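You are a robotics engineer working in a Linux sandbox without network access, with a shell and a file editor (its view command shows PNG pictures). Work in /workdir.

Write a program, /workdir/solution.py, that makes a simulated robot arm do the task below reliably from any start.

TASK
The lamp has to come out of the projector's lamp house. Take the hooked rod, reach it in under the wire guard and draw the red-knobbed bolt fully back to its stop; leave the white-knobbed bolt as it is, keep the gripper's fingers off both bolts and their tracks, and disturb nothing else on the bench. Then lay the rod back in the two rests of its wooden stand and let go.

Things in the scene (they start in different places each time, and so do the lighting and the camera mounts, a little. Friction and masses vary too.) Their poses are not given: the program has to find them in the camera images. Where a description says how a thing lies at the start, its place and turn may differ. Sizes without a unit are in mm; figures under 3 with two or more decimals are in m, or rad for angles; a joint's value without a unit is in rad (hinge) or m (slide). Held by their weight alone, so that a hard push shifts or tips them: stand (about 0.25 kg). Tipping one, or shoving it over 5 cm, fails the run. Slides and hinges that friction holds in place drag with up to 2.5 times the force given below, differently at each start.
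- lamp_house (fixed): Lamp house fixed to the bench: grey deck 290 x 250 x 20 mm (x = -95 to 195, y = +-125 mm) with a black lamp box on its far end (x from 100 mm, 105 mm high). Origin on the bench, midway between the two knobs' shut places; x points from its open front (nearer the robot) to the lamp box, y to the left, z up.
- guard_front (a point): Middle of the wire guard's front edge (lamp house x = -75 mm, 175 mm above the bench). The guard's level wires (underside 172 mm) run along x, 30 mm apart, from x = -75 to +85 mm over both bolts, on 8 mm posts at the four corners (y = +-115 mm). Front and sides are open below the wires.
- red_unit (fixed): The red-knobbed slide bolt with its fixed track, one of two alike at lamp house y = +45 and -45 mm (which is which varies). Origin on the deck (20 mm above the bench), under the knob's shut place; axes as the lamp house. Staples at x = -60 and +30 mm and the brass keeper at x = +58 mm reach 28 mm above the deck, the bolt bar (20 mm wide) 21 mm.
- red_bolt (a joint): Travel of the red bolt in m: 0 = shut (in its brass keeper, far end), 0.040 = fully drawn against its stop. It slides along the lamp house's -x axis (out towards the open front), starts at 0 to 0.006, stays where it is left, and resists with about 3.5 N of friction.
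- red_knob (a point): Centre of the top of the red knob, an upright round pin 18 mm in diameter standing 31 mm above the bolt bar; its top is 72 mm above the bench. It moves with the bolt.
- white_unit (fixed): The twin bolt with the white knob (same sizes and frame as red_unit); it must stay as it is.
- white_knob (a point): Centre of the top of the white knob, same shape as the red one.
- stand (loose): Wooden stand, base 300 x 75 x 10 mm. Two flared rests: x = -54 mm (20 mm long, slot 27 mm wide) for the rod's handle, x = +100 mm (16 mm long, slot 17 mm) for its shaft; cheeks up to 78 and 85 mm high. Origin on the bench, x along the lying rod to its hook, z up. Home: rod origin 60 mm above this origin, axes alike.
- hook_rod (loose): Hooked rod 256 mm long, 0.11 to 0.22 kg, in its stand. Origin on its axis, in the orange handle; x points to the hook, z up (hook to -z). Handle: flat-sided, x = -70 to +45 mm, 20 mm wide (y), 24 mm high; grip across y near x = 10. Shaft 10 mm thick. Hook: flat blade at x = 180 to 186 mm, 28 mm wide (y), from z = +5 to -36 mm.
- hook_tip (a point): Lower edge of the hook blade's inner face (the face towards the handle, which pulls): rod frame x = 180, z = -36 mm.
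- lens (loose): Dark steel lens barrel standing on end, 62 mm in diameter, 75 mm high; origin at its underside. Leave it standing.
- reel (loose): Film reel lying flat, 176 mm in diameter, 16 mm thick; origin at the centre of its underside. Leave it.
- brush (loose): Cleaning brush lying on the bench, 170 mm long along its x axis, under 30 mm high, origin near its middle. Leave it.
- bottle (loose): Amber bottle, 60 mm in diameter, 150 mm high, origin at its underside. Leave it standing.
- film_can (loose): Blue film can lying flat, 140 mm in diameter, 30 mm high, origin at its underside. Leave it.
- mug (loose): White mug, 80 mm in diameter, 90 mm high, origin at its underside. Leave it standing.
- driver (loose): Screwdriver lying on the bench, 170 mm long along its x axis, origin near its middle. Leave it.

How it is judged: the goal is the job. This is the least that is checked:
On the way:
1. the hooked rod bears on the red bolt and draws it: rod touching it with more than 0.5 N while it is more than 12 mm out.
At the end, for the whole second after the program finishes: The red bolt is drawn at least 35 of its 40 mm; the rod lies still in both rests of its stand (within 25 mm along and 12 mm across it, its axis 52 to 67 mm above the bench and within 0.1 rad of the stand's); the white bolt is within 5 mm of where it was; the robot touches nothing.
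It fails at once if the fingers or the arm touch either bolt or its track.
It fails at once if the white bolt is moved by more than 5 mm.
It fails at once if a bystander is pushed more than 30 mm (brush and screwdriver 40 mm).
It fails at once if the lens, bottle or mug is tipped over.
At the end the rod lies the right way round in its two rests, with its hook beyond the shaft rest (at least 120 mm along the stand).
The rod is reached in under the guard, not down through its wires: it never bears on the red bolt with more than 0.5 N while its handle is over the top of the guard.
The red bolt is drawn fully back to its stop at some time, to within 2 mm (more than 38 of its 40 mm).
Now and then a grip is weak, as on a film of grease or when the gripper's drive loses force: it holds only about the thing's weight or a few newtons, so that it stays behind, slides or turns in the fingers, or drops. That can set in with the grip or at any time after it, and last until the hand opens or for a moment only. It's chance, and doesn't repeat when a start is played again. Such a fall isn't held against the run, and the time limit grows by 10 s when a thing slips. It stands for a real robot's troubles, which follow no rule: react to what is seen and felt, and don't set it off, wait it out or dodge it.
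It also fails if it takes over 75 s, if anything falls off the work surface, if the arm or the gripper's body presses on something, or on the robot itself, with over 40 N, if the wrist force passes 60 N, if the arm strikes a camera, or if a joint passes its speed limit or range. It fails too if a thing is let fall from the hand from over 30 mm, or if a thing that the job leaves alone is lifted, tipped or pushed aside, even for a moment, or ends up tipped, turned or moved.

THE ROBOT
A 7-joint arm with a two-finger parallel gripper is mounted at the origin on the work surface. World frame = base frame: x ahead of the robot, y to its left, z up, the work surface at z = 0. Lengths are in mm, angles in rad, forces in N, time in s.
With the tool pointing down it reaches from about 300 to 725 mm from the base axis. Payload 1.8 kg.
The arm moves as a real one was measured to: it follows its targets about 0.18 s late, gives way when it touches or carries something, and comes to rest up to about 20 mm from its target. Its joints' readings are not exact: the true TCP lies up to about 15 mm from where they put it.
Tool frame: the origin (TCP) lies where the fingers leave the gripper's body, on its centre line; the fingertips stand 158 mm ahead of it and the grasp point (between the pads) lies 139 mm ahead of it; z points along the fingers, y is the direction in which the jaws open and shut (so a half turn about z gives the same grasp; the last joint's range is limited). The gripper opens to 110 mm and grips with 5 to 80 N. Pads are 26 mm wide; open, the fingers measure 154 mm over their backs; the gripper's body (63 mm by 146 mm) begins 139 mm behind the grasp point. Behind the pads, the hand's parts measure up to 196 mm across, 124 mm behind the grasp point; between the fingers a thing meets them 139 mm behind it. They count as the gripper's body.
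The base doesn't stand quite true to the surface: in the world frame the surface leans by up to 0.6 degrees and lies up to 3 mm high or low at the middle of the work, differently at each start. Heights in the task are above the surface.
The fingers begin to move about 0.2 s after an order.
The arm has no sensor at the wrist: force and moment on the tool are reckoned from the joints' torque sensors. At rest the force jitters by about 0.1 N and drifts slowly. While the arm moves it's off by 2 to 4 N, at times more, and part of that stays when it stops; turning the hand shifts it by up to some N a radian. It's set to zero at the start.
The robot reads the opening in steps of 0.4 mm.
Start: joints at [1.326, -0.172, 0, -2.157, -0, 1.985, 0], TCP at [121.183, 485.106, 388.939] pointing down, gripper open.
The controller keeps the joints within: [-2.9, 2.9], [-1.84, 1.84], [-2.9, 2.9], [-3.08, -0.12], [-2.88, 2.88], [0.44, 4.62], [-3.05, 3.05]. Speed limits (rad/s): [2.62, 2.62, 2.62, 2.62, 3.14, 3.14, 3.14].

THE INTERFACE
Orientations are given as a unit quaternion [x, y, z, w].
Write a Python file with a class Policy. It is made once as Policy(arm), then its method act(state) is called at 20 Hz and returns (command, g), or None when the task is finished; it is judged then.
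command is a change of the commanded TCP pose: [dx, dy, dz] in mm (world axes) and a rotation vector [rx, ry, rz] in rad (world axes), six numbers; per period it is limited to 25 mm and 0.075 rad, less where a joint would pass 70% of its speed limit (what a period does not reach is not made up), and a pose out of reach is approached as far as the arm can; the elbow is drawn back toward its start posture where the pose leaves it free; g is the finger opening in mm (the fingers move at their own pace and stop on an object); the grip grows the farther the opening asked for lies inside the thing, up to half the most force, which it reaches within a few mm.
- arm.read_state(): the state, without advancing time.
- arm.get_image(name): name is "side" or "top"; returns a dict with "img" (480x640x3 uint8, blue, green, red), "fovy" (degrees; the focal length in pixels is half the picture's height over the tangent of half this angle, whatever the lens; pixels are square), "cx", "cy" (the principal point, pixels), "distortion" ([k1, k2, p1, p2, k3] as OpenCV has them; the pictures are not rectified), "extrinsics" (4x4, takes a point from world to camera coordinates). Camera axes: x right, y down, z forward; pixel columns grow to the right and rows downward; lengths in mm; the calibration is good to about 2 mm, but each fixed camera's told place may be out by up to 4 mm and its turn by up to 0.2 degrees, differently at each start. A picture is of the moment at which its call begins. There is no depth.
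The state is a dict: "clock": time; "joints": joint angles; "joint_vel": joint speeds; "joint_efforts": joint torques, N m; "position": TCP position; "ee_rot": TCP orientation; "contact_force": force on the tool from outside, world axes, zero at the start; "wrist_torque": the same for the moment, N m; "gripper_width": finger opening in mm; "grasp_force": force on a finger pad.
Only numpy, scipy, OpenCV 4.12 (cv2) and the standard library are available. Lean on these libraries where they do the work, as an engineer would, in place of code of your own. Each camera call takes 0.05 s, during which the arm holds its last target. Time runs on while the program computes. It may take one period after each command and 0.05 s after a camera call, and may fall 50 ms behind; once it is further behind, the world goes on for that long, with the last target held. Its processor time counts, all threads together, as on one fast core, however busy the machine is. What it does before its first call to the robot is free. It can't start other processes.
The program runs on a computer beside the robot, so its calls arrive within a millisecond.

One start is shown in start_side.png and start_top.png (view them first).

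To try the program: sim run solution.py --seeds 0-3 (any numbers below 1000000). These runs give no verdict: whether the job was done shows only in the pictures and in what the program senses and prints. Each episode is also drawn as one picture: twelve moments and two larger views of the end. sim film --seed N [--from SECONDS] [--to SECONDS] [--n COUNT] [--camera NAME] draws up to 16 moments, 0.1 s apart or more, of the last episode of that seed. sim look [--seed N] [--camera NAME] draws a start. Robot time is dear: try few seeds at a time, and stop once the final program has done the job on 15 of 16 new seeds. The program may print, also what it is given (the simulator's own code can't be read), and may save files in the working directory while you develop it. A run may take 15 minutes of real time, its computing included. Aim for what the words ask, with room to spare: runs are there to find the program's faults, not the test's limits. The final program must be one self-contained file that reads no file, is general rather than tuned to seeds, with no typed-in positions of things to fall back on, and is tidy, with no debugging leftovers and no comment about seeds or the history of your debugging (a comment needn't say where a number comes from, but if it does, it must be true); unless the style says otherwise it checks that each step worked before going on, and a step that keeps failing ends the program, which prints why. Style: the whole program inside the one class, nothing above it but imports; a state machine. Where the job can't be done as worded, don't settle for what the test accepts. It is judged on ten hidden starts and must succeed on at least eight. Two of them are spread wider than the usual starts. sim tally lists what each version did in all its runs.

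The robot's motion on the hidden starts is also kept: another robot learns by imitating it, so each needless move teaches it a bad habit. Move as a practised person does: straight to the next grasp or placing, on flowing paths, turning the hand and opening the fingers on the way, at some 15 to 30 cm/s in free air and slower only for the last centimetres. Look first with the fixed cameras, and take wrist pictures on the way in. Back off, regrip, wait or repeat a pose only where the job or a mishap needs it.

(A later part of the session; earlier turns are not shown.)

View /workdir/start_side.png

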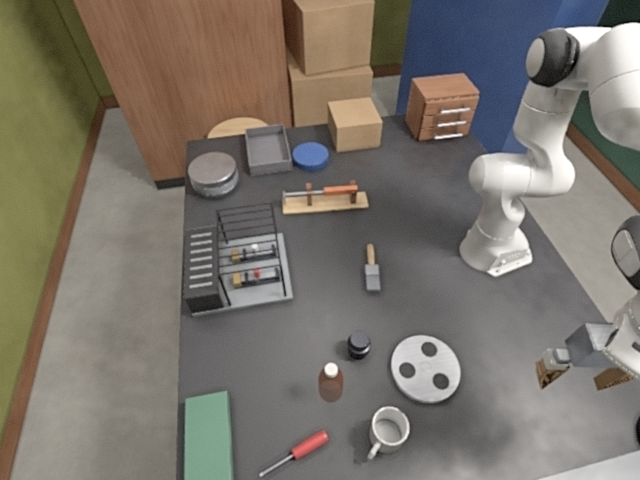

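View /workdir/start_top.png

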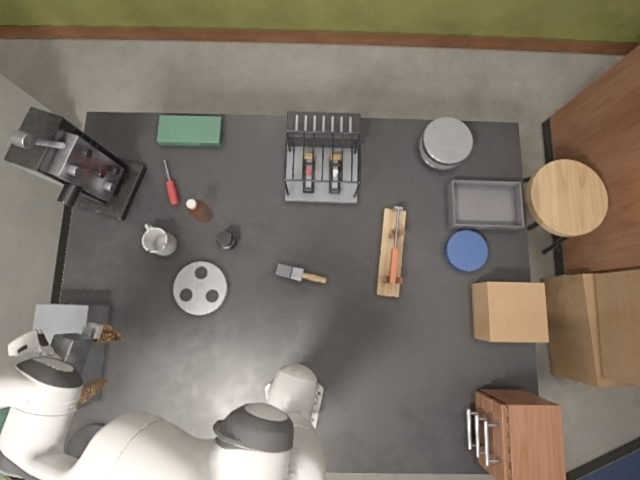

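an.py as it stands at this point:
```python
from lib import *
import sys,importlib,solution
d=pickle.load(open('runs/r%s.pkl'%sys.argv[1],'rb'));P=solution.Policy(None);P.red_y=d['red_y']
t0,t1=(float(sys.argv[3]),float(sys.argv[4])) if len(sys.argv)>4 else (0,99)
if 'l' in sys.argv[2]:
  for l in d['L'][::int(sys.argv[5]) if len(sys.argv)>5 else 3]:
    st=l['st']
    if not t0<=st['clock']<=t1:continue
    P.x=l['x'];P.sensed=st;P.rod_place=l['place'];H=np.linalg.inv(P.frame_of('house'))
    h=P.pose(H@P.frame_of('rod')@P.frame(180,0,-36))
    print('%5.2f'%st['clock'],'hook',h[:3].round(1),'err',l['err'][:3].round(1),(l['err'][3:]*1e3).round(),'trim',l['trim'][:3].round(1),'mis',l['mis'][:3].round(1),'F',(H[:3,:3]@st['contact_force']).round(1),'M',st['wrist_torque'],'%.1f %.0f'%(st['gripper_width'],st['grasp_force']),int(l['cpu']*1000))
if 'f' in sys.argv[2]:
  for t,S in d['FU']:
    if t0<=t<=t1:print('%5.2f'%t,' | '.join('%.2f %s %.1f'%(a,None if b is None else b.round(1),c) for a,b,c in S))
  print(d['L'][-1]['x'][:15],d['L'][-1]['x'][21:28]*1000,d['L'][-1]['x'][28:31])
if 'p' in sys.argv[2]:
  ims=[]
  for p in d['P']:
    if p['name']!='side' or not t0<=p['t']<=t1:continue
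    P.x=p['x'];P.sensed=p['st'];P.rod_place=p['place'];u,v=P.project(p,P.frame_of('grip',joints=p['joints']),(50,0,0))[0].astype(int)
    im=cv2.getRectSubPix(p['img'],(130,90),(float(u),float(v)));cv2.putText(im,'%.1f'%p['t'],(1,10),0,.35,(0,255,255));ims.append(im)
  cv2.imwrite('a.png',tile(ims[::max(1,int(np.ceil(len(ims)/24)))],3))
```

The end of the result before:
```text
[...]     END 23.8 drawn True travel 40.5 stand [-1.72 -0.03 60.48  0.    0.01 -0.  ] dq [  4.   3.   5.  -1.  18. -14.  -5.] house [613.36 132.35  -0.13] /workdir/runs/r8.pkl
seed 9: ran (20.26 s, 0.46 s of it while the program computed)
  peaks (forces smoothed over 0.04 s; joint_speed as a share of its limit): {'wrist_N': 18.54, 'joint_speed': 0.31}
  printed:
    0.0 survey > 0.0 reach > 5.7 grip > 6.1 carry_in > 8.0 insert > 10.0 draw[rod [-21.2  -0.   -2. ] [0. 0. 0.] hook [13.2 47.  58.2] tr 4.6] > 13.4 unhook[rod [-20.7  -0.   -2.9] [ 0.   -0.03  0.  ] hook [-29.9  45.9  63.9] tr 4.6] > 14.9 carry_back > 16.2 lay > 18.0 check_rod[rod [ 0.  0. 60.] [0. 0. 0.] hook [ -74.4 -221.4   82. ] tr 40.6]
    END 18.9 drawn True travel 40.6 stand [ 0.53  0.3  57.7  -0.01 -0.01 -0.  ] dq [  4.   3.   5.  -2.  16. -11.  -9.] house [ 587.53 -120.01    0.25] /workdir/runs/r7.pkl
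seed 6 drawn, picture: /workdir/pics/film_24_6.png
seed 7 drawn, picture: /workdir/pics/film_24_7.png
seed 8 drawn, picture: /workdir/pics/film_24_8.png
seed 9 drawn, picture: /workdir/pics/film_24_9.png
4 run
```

```bash
cd /workdir; sed -i "s/% (a,None if b is None else b.round(1),c)/%(a,b,c)/; s/'%.2f %s %.1f'/'%.2f %s %d'/" an.py; python3 an.py 8 fp 5.5 20 | cut -c1-120 | awk '{k=$1; if(k==p) printf " ## %s", substr($0,7); else printf "\n%s",$0; p=k}'; cp a.png b.png; python3 an.py 6 f 8 12 | awk '{k=$1; if(k==p) printf " ## %s", substr($0,7); else printf "\n%s",$0; p=k}'; python3 an.py 6 l 9 17.5 3
```

View /workdir/b.png

```text

 6.05 0.40 [-0.5 -0.1] 0 ## 0.47 [-0.2 -0.8] 2 | 0.42 [ 0.2 -0.5] 2
 6.35 0.39 [-0.5  0.1] 0 ## 0.50 [-0.7 -0.2] 2 | 0.46 [0.1 0.1] 2
 6.65 0.45 [-0.2  0.4] 1 ## 0.57 [ 0. -0.] 2 | 0.44 [0.6 0.3] 2
 6.95 0.56 [-0.2 -0.1] 1 ## 0.64 [-0.3  0.1] 2 | 0.59 [0.1 0.2] 2
 7.25 0.47 [-0.9 -0.2] 1 ## 0.55 [-0.7 -0.3] 2 | 0.50 [ 0.3 -0.3] 2
 7.55 0.42 [-0.6 -0.3] 1 ## 0.55 [-0.3 -0.3] 2 | 0.56 [0.1 0.1] 2
 7.85 0.33 [-0.8 -0.6] 0 ## 0.51 [-0.7 -0.3] 2 | 0.44 [-0.3 -0.1] 2
 8.15 0.42 [-0.4 -0.2] 1 ## 0.48 [-0.5 -0.2] 1 | 0.41 [0.5 0. ] 1 ## 0.00 None 0 | 0.38 [-3.   3.5] 0 ## 0.38 [-2.   0.5] 0 | 0.38 [-3.1  3.5] 0 ## 0.38 [-2.   0.5] 0 | 0.00 None 0
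 8.45 0.51 [-0.1 -0.2] 1 ## 0.53 [-0.2 -0.3] 2 | 0.52 [ 0.5 -0.2] 2
 8.75 0.41 [-0.1 -0.2] 0 ## 0.45 [-0.4 -0.4] 2 | 0.46 [0.2 0. ] 2
 9.05 0.46 [-0.1 -0.1] 1 ## 0.47 [-0.  -0.2] 2 | 0.44 [0.6 0.1] 2
 9.35 0.50 [-0.1  0. ] 1 ## 0.56 [-0.2  0.1] 1 | 0.37 [0.3 0. ] 1 ## 0.41 [-1.6 -0.1] 0 | 0.31 [-3.1 -0.8] 0 ## 0.41 [-1.6 -0.1] 0 | 0.31 [-3.1 -0.8] 0 ## 0.41 [-1.6 -0.1] 0 | 0.31 [-3.1 -0.8] 0
 9.65 0.61 [ 0.6 -0.1] 1 ## 0.62 [-0.1  0. ] 2 | 0.45 [0.3 0.2] 2
 9.95 0.77 [0.3 0.2] 1
10.25 0.64 [0.8 0.1] 1 ## 0.68 [-0.2  0.2] 2 | 0.44 [1.4 0.3] 2
10.55 0.79 [ 0.2 -0. ] 1
10.85 0.64 [ 0.4 -0.1] 1 ## 0.61 [-0.5  0.3] 2 | 0.43 [0.2 0.2] 2
11.15 0.65 [ 0.2 -0.1] 1 ## 0.59 [-0.6  0.2] 1 | 0.37 [ 0.2 -0.2] 1 ## 0.46 [-2.9  1.1] 1 | 0.25 [-2.7  2.1] 1 ## 0.47 [-2.8  0.9] 1 | 0.00 None 1 ## 0.00 None 0 | 0.00 None 0
11.45 0.62 [ 0.8 -0.1] 1 ## 0.61 [-0.7  0.2] 1 | 0.36 [ 0.1 -0.1] 1 ## 0.45 [-2.5  0.4] 1 | 0.26 [-3.3  1.2] 1 ## 0.46 [-2.9  0.8] 1 | 0.25 [-1.7  1.4] 1 ## 0.49 [-3.6  1.3] 1 | 0.23 [1.1 1. ] 1
11.74 0.59 [0.7 0. ] 1 ## 0.59 [-0.7  0.5] 1 | 0.36 [ 0.7 -0. ] 1 ## 0.00 None 0 | 0.15 [-0.8  1.7] 0 ## 0.41 [-2.6  0.5] 0 | 0.15 [-0.8  1.7] 0 ## 0.41 [-2.6  0.5] 0 | 0.15 [-0.8  1.7] 0
12.10 0.44 [-7.3  3.2] 1 | 0.18 [-0.3  0.8] 1 ## 0.49 [-2.6  0.7] 1 | 0.00 None 1 ## 0.43 [-1.7  0.2] 1 | 0.14 [3.2 0.9] 1 ## 0.55 [1.  0.1] 1 ## 0.58 [-0.8  0.3] 1 | 0.26 [ 0.6 -0.4] 1 ## 0.41 [-2.9  0.9] 0 | 0.18 [-2.1  1.3] 0 ## 0.41 [-2.9  0.9] 0 | 0.19 [-2.1  1.3] 0 ## 0.41 [-2.9  0.9] 0 | 0.19 [-2.1  1.3] 0
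12.40 0.61 [ 0.7 -0.1] 1 ## 0.60 [-0.5  0.3] 1 | 0.37 [ 0.8 -0. ] 1 ## 0.41 [-2.8  0.6] 0 | 0.00 None 0 ## 0.41 [-2.8  0.6] 0 | 0.15 [-1.2  1.3] 0 ## 0.41 [-2.8  0.6] 0 | 0.15 [-1.2  1.3] 0
12.70 0.64 [ 0.6 -0.1] 1 ## 0.62 [-0.2  0.1] 1 | 0.40 [ 0.9 -0.1] 1 ## 0.42 [-2.9  0.6] 1 | 0.00 None 1 ## 0.41 [-2.9  0.7] 0 | 0.00 None 0 ## 0.41 [-2.9  0.7] 0 | 0.00 None 0
13.00 0.57 [ 0.9 -0.2] 1 ## 0.54 [-0.5  0. ] 1 | 0.31 [ 0.9 -0.4] 1 ## 0.45 [-3.2  0.6] 1 | 0.25 [-4.9 -0.8] 1 ## 0.46 [-3.9  1.2] 1 | 0.23 [-3.4 -0.9] 1 ## 0.52 [-3.5  1.2] 1 | 0.00 None 1
13.32 0.57 [ 0.5 -0.2] 1 ## 0.56 [-0.7  0. ] 1 | 0.28 [ 0.8 -0.6] 1 ## 0.41 [-3.2  0.4] 0 | 0.00 None 0 ## 0.41 [-3.2  0.4] 0 | 0.17 [-1.5  1.3] 0 ## 0.41 [-3.2  0.4] 0 | 0.17 [-1.5  1.3] 0
13.62 0.60 [ 0.4 -0.1] 1 ## 0.58 [-0.6  0.1] 1 | 0.30 [ 0.6 -0.3] 1 ## 0.43 [-3.   0.4] 1 | 0.00 None 1 ## 0.41 [-3.3  0.8] 0 | 0.15 [-0.   1.6] 0 ## 0.00 None 0 | 0.15 [-0.   1.6] 0
13.92 0.65 [ 0.2 -0.1] 1 ## 0.62 [-0.2  0.1] 1 | 0.42 [ 0.9 -0. ] 1 ## 0.43 [-3.   0.3] 1 | 0.00 None 1 ## 0.41 [-3.3  0.7] 0 | 0.00 None 0 ## 0.00 None 0 | 0.00 None 0
14.22 0.66 [-0.1  0. ] 1 ## 0.59 [-0.2  0.1] 1 | 0.38 [ 0.7 -0.2] 1 ## 0.43 [-3.1  0.4] 1 | 0.00 None 1 ## 0.42 [-3.3  0.7] 0 | 0.00 None 0 ## 0.42 [-3.3  0.7] 0 | 0.00 None 0
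14.52 0.65 [0.1 0.1] 1 ## 0.63 [-0.1  0.2] 1 | 0.35 [ 0.7 -0.5] 1 ## 0.43 [-3.1  0.4] 1 | 0.00 None 1 ## 0.41 [-3.3  0.7] 0 | 0.14 [-0.3  2.2] 0 ## 0.00 None 0 | 0.14 [-0.3  2.2] 0
14.82 0.65 [ 0. -0.] 1 ## 0.61 [-0.2  0.1] 1 | 0.37 [ 0.9 -0.6] 1 ## 0.43 [-2.9  0.2] 1 | 0.00 None 1 ## 0.40 [-2.8  0.4] 0 | 0.00 None 0 ## 0.40 [-2.8  0.4] 0 | 0.14 [2.2 1.8] 0
15.12 0.62 [-0.2  0.1] 1 ## 0.58 [ 0.1 -0. ] 1 | 0.41 [ 1.2 -0.8] 1 ## 0.32 [6.4 4.8] 0 | 0.30 [-3.9 -7.1] 0 ## 0.00 None 0 | 0.00 None 0 ## 0.00 None 0 | 0.00 None 0
15.42 0.66 [-0.2  0.1] 1 ## 0.62 [-0.2  0. ] 2 | 0.45 [ 1.4 -0.8] 2
16.17 0.65 [ 0.2 -0.1] 1 ## 0.65 [ 0.5 -0.2] 2 | 0.49 [ 1.6 -0.1] 2
16.47 0.63 [-0.5  0. ] 1 ## 0.65 [-0.2  0. ] 2 | 0.45 [ 1.  -0.1] 2
16.77 0.68 [-0.1  0.1] 1 ## 0.65 [-0.3  0.1] 2 | 0.47 [ 0.7 -0.1] 2
17.07 0.63 [-0.1 -0. ] 1 ## 0.61 [-0.4  0. ] 1 | 0.34 [ 0.5 -0.4] 1 ## 0.48 [-2.5  0.4] 1 | 0.26 [-5.5 -2.7] 1 ## 0.48 [-2.3  0.4] 1 | 0.00 None 1 ## 0.48 [-2.8  0.6] 1 | 0.00 None 1
17.37 0.62 [-0.6  0.1] 1 ## 0.63 [-0.6  0. ] 1 | 0.33 [ 0.5 -0.4] 1 ## 0.49 [-2.6  0.3] 1 | 0.30 [-6.1 -3.7] 1 ## 0.49 [-2.7  0.5] 1 | 0.00 None 1 ## 0.49 [-2.2  0.4] 1 | 0.00 None 1
17.67 0.67 [-0.3  0.2] 1 ## 0.63 [-0.3 -0. ] 2 | 0.46 [ 1.2 -0.2] 2
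17.97 0.63 [-0.2  0.4] 1 ## 0.65 [0.2 0.3] 2 | 0.49 [1.  0.1] 2
18.27 0.49 [-0.4  0.5] 1 ## 0.54 [0.2 0.3] 1 | 0.37 [ 0.9 -0. ] 1 ## 0.38 [-1.1 -0. ] 0 | 0.18 [-3.7 -3.7] 0 ## 0.38 [-1.1 -0. ] 0 | 0.18 [-3.7 -3.7] 0 ## 0.38 [-1.1 -0. ] 0 | 0.00 None 0
18.57 0.46 [-0.3  0.1] 1 ## 0.49 [ 0.1 -0. ] 1 | 0.38 [ 0.6 -0.2] 1 ## 0.00 None 0 | 0.37 [-2.1  0.7] 0 ## 0.33 [-0.8 -1.6] 0 | 0.37 [-2.1  0.7] 0 ## 0.33 [-0.8 -1.6] 0 | 0.37 [-2.1  0.7] 0
18.87 0.41 [-0.4 -0.2] 0 ## 0.42 [ 0.2 -0.3] 1 | 0.39 [ 0.7 -0.6] 1 ## 0.40 [-0.6 -1.4] 0 | 0.33 [-1.   2.4] 0 ## 0.40 [-0.6 -1.4] 0 | 0.33 [-1.   2.4] 0 ## 0.40 [-0.6 -1.4] 0 | 0.33 [-1.   2.4] 0
19.27 0.41 [-0.8 -1.5] 0 | 0.34 [-1.1  2. ] 0 ## 0.41 [-0.8 -1.5] 0 | 0.34 [-1.1  2. ] 0 ## 0.41 [-0.8 -1.5] 0 | 0.34 [-1.1  2. ] 0 ## 0.43 [-0.6 -0.2] 1 ## 0.42 [ 0.2 -0.4] 0 | 0.41 [ 0.6 -0.8] 0 ## 0.38 [-0.3 -2.3] 0 | 0.00 None 0 ## 0.38 [-0.3 -2.3] 0 | 0.19 [-0.2 -2.2] 0 ## 0.38 [-0.3 -2.3] 0 | 0.19 [-0.2 -2.2] 0
19.57 0.43 [-0.5 -0.2] 1 ## 0.41 [ 0.3 -0.4] 0 | 0.40 [ 0.9 -0.6] 0 ## 0.38 [-0.1 -2.4] 0 | 0.29 [-0.6  1.4] 0 ## 0.38 [-0.1 -2.4] 0 | 0.29 [-0.6  1.4] 0 ## 0.38 [-0.1 -2.4] 0 | 0.29 [-0.6  1.4] 0
19.87 0.42 [-0.1 -0. ] 1 ## 0.43 [ 0.3 -0.2] 1 | 0.41 [ 0.8 -0.4] 1 ## 0.41 [-0.6 -0.5] 0 | 0.36 [-0.8  3.3] 0 ## 0.41 [-0.6 -0.5] 0 | 0.36 [-0.8  3.3] 0 ## 0.41 [-0.6 -0.5] 0 | 0.36 [-0.8  3.3] 0
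[ 0.06  0.72  1.16  0.    0.    0.    2.56 -1.09  3.17 -0.   -0.    0.   -1.93  0.    0.  ] [  3.91   2.95   4.91  -1.  
 8.27 0.72 [-0. -0.] 1 ## 0.75 [-0.2  0. ] 2 | 0.70 [ 0. -0.] 2
 8.57 0.79 [-0.1  0.1] 1
 8.87 0.70 [-0.1 -0.1] 1 ## 0.72 [-0.4 -0. ] 2 | 0.54 [0. 0.] 2
 9.17 0.84 [0.1 0.2] 1
 9.47 0.62 [-0.4 -0.2] 1 ## 0.73 [-0.3 -0.1] 2 | 0.46 [ 0.  -0.1] 2
 9.77 0.64 [-0.2 -0.2] 1 ## 0.75 [-0.2 -0.2] 2 | 0.49 [ 0.1 -0.1] 2
10.07 0.66 [-0.1 -0.1] 1 ## 0.76 [-0.1 -0. ] 2 | 0.45 [ 0.2 -1. ] 2
10.37 0.62 [-0.1 -0.1] 1 ## 0.74 [-0.3  0.1] 1 | 0.00 None 1 ## 0.51 [ 0.  -0.3] 1 | 0.27 [0.8 1.6] 1 ## 0.51 [-0.1 -0.1] 1 | 0.27 [0.7 1.7] 1 ## 0.52 [-0.2 -0.1] 1 | 0.25 [0.8 1.8] 1
10.67 0.65 [-0.  -0.1] 1 ## 0.76 [-0.3  0.1] 1 | 0.38 [0.8 1.2] 1 ## 0.53 [-0.4  0. ] 1 | 0.20 [-1.  -0.1] 1 ## 0.53 [-0.4  0. ] 1 | 0.19 [-1.  -0.2] 1 ## 0.53 [-0.4  0. ] 1 | 0.19 [-1.  -0.3] 1
10.97 0.64 [-0. -0.] 1 ## 0.73 [-0.1  0. ] 1 | 0.35 [2.  3.8] 1 ## 0.49 [-0.  -0.2] 1 | 0.33 [-3.9  3.6] 1 ## 0.50 [-0.1 -0.1] 1 | 0.34 [-3.9  3.7] 1 ## 0.50 [-0.2 -0.1] 1 | 0.00 None 1
11.32 0.51 [ 0.2 -0.2] 1 | 0.24 [0.3 1. ] 1 ## 0.52 [ 0.1 -0.1] 1 | 0.25 [-2.7  3.4] 1 ## 0.52 [ 0.1 -0.1] 1 | 0.25 [0.4 0.9] 1 ## 0.67 [ 0. -0.] 1 ## 0.75 [-0.1 -0. ] 1 | 0.34 [-0.3 -3.2] 1 ## 0.51 [ 0.1 -0.2] 1 | 0.24 [-3.   3.4] 1 ## 0.52 [ 0.1 -0.1] 1 | 0.25 [-3.   3.6] 1 ## 0.51 [ 0.  -0.1] 1 | 0.00 None 1
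11.62 0.68 [ 0.  -0.1] 1 ## 0.75 [-0.  -0.1] 1 | 0.36 [-0.2 -3.2] 1 ## 0.53 [-0.3  0.1] 1 | 0.21 [-0.6 -0.3] 1 ## 0.53 [-0.2  0. ] 1 | 0.18 [-0.4 -0.2] 1 ## 0.53 [-0.2  0. ] 1 | 0.19 [-0.3 -0.1] 1
11.92 0.62 [-0.  0.] 1 ## 0.74 [-0.1  0.1] 1 | 0.00 None 1 ## 0.50 [ 0.2 -0.2] 1 | 0.26 [-0.   1.7] 1 ## 0.50 [ 0.1 -0.1] 1 | 0.27 [-0.   1.8] 1 ## 0.51 [-0.1 -0. ] 1 | 0.29 [0.  1.7] 1
[-0.15  2.11  0.58 -0.    0.    0.    0.68  0.71 -0.76  0.    0.    0.   -0.41  0.    0.  ] [  4.58  -0.62   4.3   -2.64  15.19  -9.73 -11.15] [-0.52 -0.09 -0.6 ] 9.02 hook [-42.6  44.1  95.5] err [-0.9  0.9  0.1] [ 1. -1. -4.] trim [2.3 0.3 1.9] mis [ 4.5 -6.6  0.9] F [ 1.3 -3.9 -1.4] M [-0.42 -0.52  0.66] 17.8 40 0
 9.17 hook [-18.5  46.1  91.5] err [-2.1 -1.5  2.3] [ 2. -2. -9.] trim [1.7 0.  2.6] mis [ 4.7 -6.7  0.8] F [-2.  -4.  -1.9] M [-0.48 -0.11  0.17] 17.8 40 62
 9.37 hook [ 5.6 46.  87.6] err [-0.8 -1.1  4.3] [ 1. -4. -4.] trim [ 1.2 -0.5  4. ] mis [ 4.9 -6.8  0.9] F [ 1.  -5.9 -2.5] M [-0.56 -0.63  0.75] 17.8 40 2
 9.57 hook [12.4 45.4 86.9] err [-0.2 -0.6  4.4] [ 0. -2.  1.] trim [ 1.  -0.8  5.8] mis [ 5.  -6.7  0.8] F [ 0.5 -6.  -1.1] M [-0.73 -0.46  0.83] 17.8 40 2
 9.72 hook [12.9 44.9 86.7] err [-0.8 -0.3  0.1] [-0. -0.  4.] trim [ 0.8 -1.   6.5] mis [ 5.  -6.5  0.8] F [ 0.7 -5.6 -1.3] M [-0.59 -0.51  0.79] 17.8 40 4
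 9.92 hook [13.1 43.8 78.7] err [-1.2  0.6 -4.5] [0. 4. 6.] trim [ 0.3 -0.8  5.2] mis [ 4.9 -6.2  0.7] F [-0.2 -3.1 -1.7] M [-0.24 -0.33  0.4 ] 17.8 40 2
10.07 hook [12.4 43.4 69.1] err [-0.4  1.1 -3.1] [1. 3. 4.] trim [ 0.  -0.5  3.7] mis [ 4.9 -6.   0.7] F [ 1.2 -1.1 -0.4] M [-0.24 -0.31  0.32] 17.8 40 141
10.27 hook [10.3 44.3 56.5] err [0.3 0.6 1.8] [ 1. -4. -0.] trim [ 0.2 -0.2  4. ] mis [ 4.9 -5.8  0.6] F [ 1.8 -5.  -1.5] M [-0.57 -0.68  0.77] 17.8 40 4
10.47 hook [ 4.  44.5 49.8] err [2.9 1.1 6.4] [  1. -16.  -2.] trim [0.9 0.2 5.7] mis [ 4.9 -5.6  0.5] F [ 3.4 -4.2 -3.3] M [-0.24 -1.67  0.49] 17.8 40 2
10.62 hook [ 4.1 44.5 50. ] err [-0.1  0.4  6.2] [  1. -15.  -2.] trim [0.8 0.3 8.2] mis [ 4.9 -5.6  0.5] F [ 3.  -3.8 -1.1] M [-0.37 -1.22  0.49] 17.8 40 2
10.82 hook [ 4.1 44.4 53. ] err [-0.   0.5  3.9] [  1. -10.  -1.] trim [ 0.9  0.5 10.1] mis [ 4.8 -5.5  0.4] F [ 4.5 -3.7 -2.1] M [-0.08 -1.91  0.43] 17.8 40 4
10.97 hook [ 4.  44.5 55.9] err [ 0.  -0.1 -0. ] [ 0.  0. -0.] trim [0.9 0.7 8. ] mis [ 4.8 -5.4  0.4] F [ 4.6 -4.2 -3.3] M [ 0.09 -2.26  0.34] 17.8 40 330
11.17 hook [ 4.9 44.7 58.6] err [-0.5 -0.3 -1.8] [-1.  6.  1.] trim [0.9 0.6 7.4] mis [ 4.8 -5.4  0.4] F [ 0.4 -4.6 -1.9] M [-0.44 -0.51  0.52] 17.8 40 2
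11.32 hook [ 5.  45.  58.7] err [-0.5 -0.6 -1.8] [-1.  6.  1.] trim [0.6 0.4 6.7] mis [ 4.8 -5.4  0.4] F [-0.1 -4.7 -1.8] M [-0.52 -0.39  0.59] 17.8 40 495
11.57 hook [ 5.  44.9 58.7] err [-0.5 -0.4 -1.8] [-1.  6.  0.] trim [0.4 0.2 6. ] mis [ 4.8 -5.3  0.4] F [ 0.2 -4.9 -1.6] M [-0.54 -0.44  0.62] 17.8 40 3
11.77 hook [ 6.1 45.7 58. ] err [ 0.8 -0.7 -0.7] [-1.  6. -0.] trim [ 0.5 -0.   5.6] mis [ 4.8 -5.3  0.4] F [ 0.6 -4.5 -1. ] M [-0.59 -0.39  0.68] 17.8 40 3
11.92 hook [ 9.1 46.5 57.8] err [ 0.3 -1.3  0. ] [-2.  6.  0.] trim [ 0.8 -0.4  5.5] mis [ 4.8 -5.3  0.4] F [-0.2 -4.3 -1.3] M [-0.54 -0.32  0.49] 17.8 40 332
12.12 hook [ 4.2 46.8 53.8] err [ 0.4 -1.5  1.5] [ -1. -11.  -2.] trim [ 1.6 -0.9  6. ] mis [ 4.8 -5.4  0.4] F [ 1.8 -4.5 -1.2] M [-0.26 -1.23  0.54] 17.8 40 1
12.32 hook [ 4.3 46.1 53.8] err [ 0.3 -0.9  1.5] [  0. -11.  -3.] trim [ 1.7 -1.3  6.5] mis [ 4.8 -5.4  0.4] F [ 2.5 -4.4 -1.4] M [-0.13 -1.46  0.58] 17.8 40 3
12.47 hook [ 4.2 45.6 53.8] err [ 0.2 -0.6  1.5] [  1. -11.  -3.] trim [ 1.8 -1.6  7.1] mis [ 4.8 -5.4  0.4] F [ 3.1 -4.4 -0.7] M [-0.21 -1.55  0.61] 17.8 40 3
12.67 hook [ 4.2 45.2 53.7] err [ 0.1 -0.2  1.5] [  0. -11.  -2.] trim [ 1.8 -1.7  7.7] mis [ 4.7 -5.5  0.4] F [ 4.1 -5.1 -1.2] M [-0.19 -1.85  0.72] 17.8 40 1
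12.82 hook [ 4.1 45.2 53.6] err [ 0.1 -0.1  1.6] [  0. -11.  -3.] trim [ 1.8 -1.8  8.3] mis [ 4.7 -5.5  0.4] F [ 5.6 -5.1 -1.7] M [-0.03 -2.35  0.73] 17.8 40 258
13.07 hook [ 3.9 45.2 53.5] err [ 0.1 -0.1  1.7] [  0. -12.  -3.] trim [ 1.9 -1.8  9. ] mis [ 4.7 -5.6  0.5] F [ 7.1 -4.9 -2.4] M [ 0.14 -2.83  0.75] 17.8 40 0
13.37 hook [ 3.7 44.6 53.9] err [-0.1  0.3  1.4] [  1. -11.  -2.] trim [ 1.9 -1.7  9.6] mis [ 4.7 -5.6  0.5] F [ 8.5 -5.4 -2.8] M [ 0.14 -3.27  0.77] 17.8 40 2
13.63 hook [ 2.  44.5 54. ] err [0.3 0.5 1.3] [  1. -11.  -2.] trim [ 2.1 -1.5 10.1] mis [ 4.6 -5.6  0.5] F [ 8.8 -6.3 -2.8] M [ 0.03 -3.4   0.88] 17.8 40 3
13.83 hook [-0.9 44.5 53.6] err [1.6 0.8 1.6] [  1. -13.  -1.] trim [ 2.4 -1.3 10.6] mis [ 4.6 -5.6  0.5] F [ 8.6 -5.6 -2.5] M [ 0.08 -3.34  0.76] 17.8 40 1
13.98 hook [-4.1 44.5 53.1] err [0.9 0.4 1.8] [  2. -14.  -1.] trim [ 2.8 -1.1 11.3] mis [ 4.6 -5.5  0.5] F [ 9.4 -5.2 -3.3] M [ 0.34 -3.55  0.83] 17.8 40 4
14.24 hook [-11.3  44.7  52.9] err [1.2 0.1 1.8] [  4. -15.  -0.] trim [ 3.7 -0.9 12. ] mis [ 4.6 -5.5  0.6] F [ 9.3 -3.9 -3.6] M [ 0.56 -3.47  0.69] 17.8 40 4
14.44 hook [-17.2  44.5  52.3] err [3.8 0.5 2.2] [  6. -17.   0.] trim [ 4.5 -0.8 12.8] mis [ 4.6 -5.6  0.6] F [ 9.6 -2.4 -2.7] M [ 0.75 -3.44  0.61] 17.8 40 3
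14.59 hook [-23.2  44.5  52.3] err [ 2.  -0.3  2.2] [  8. -17.   1.] trim [ 5.3 -0.9 13.6] mis [ 4.6 -5.5  0.7] F [ 8.7 -2.7 -2.4] M [ 0.63 -3.26  0.53] 17.8 40 4
14.79 hook [-31.4  44.   52.9] err [ 1.8 -0.5  1.8] [ 11. -17.   2.] trim [ 6.5 -1.  14.4] mis [ 4.5 -5.5  0.7] F [14.7 -4.6 -4.1] M [ 0.65 -5.26  0.84] 17.8 40 3
14.94 hook [-31.8  42.5  57.4] err [ 0.3  0.3 -1.4] [14. -8.  4.] trim [ 6.6 -1.  14.2] mis [ 4.5 -5.5  0.8] F [16.4 -2.8 -3.5] M [ 1.02 -5.59  0.57] 17.8 40 352
15.14 hook [-31.9  41.5  62.1] err [-0.1  1.  -4.7] [15.  0.  6.] trim [ 6.5 -0.7 12.7] mis [ 4.4 -5.5  0.8] F [18.3 -4.2 -4.5] M [ 1.09 -6.26  0.7 ] 17.8 40 4
15.29 hook [-32.1  41.7  61.9] err [ 0.   1.2 -4.2] [12.  2.  5.] trim [ 6.5 -0.2 10.9] mis [ 4.4 -5.5  0.8] F [19.  -4.7 -4.3] M [ 0.99 -6.5   0.69] 17.8 40 2
15.44 hook [-31.3  41.8  62. ] err [-0.7  1.5 -3.6] [9. 6. 5.] trim [6.4 0.3 9.4] mis [ 4.4 -5.4  0.9] F [ 9.9 -4.6 -1.2] M [ 0.06 -3.34  0.77] 17.8 40 3
15.59 hook [-28.7  42.3  63.6] err [-3.   1.4 -4.2] [ 3. 13.  6.] trim [5.6 0.9 7.9] mis [ 4.4 -5.4  0.9] F [ 1.3 -4.5 -1.5] M [-0.44 -0.59  0.66] 17.8 40 1
15.79 hook [-26.6  44.8  64.9] err [-3.8 -0.3 -4.5] [-4. 18.  6.] trim [4.1 1.  6.2] mis [ 4.5 -5.5  0.9] F [ 1.9 -2.9 -2. ] M [-0.12 -0.6   0.6 ] 17.8 40 3
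15.94 hook [-26.5  46.7  65.4] err [ 1.9 -0.2 -3.9] [-7. 18.  7.] trim [4.  0.9 4.5] mis [ 4.6 -5.5  0.9] F [ 1.9 -3.7 -2.7] M [-0.19 -0.63  0.77] 17.8 40 304
16.14 hook [-21.3  47.9  71.6] err [-1.  -0.3  2.9] [-18.  27.   4.] trim [4.2 0.8 4.8] mis [ 4.7 -5.5  0.9] F [-0.2 -3.9 -1.9] M [-0.55 -0.28  0.43] 17.8 40 2
16.34 hook [-19.3  47.1  91.4] err [-3.4  0.5  3.7] [-19.  19.  -4.] trim [3.2 0.8 6.5] mis [ 4.7 -5.7  0.9] F [-0.8 -4.1 -0.4] M [-0.63 -0.14  0.37] 17.8 40 20
16.54 hook [-18.2  47.  106.2] err [-4.7  0.2 -1.8] [-18.  20.  -5.] trim [1.4 1.  6.3] mis [ 4.7 -5.9  0.9] F [ 1.6 -3.9 -1.1] M [-0.31 -0.59  0.64] 17.8 40 254
16.74 hook [-24.1  47.8 106.3] err [-2.6 -0.3 -2.7] [-17.  12.  -7.] trim [0.4 0.9 5.1] mis [ 4.7 -6.1  0.9] F [ 3.5 -6.6 -2. ] M [-0.57 -1.    1.11] 17.8 40 2
17.01 hook [-61.7  46.5 100.6] err [-2.3 -1.3  0.2] [-3. -1. -8.] trim [-0.5  0.5  4.8] mis [ 4.7 -6.1  1. ] F [ 0.3 -5.8 -3.1] M [-0.5  -0.56  0.91] 17.8 40 8
17.16 hook [-85.1  45.6 101.2] err [-5.6 -2.  -1.5] [ 0. -4. -5.] trim [-2.7 -0.3  4.4] mis [ 4.7 -6.   1. ] F [ 0.4 -2.4 -0.7] M [-0.35 -0.28  0.39] 17.8 40 111
17.36 hook [-111.5   38.6  102.5] err [ 0.4  1.1 -2.4] [ 3. -0. -1.] trim [-3.   0.   3.5] mis [ 4.6 -5.9  1.1] F [ 0.9 -2.4 -1.8] M [-0.16 -0.53  0.7 ] 17.8 40 2
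```

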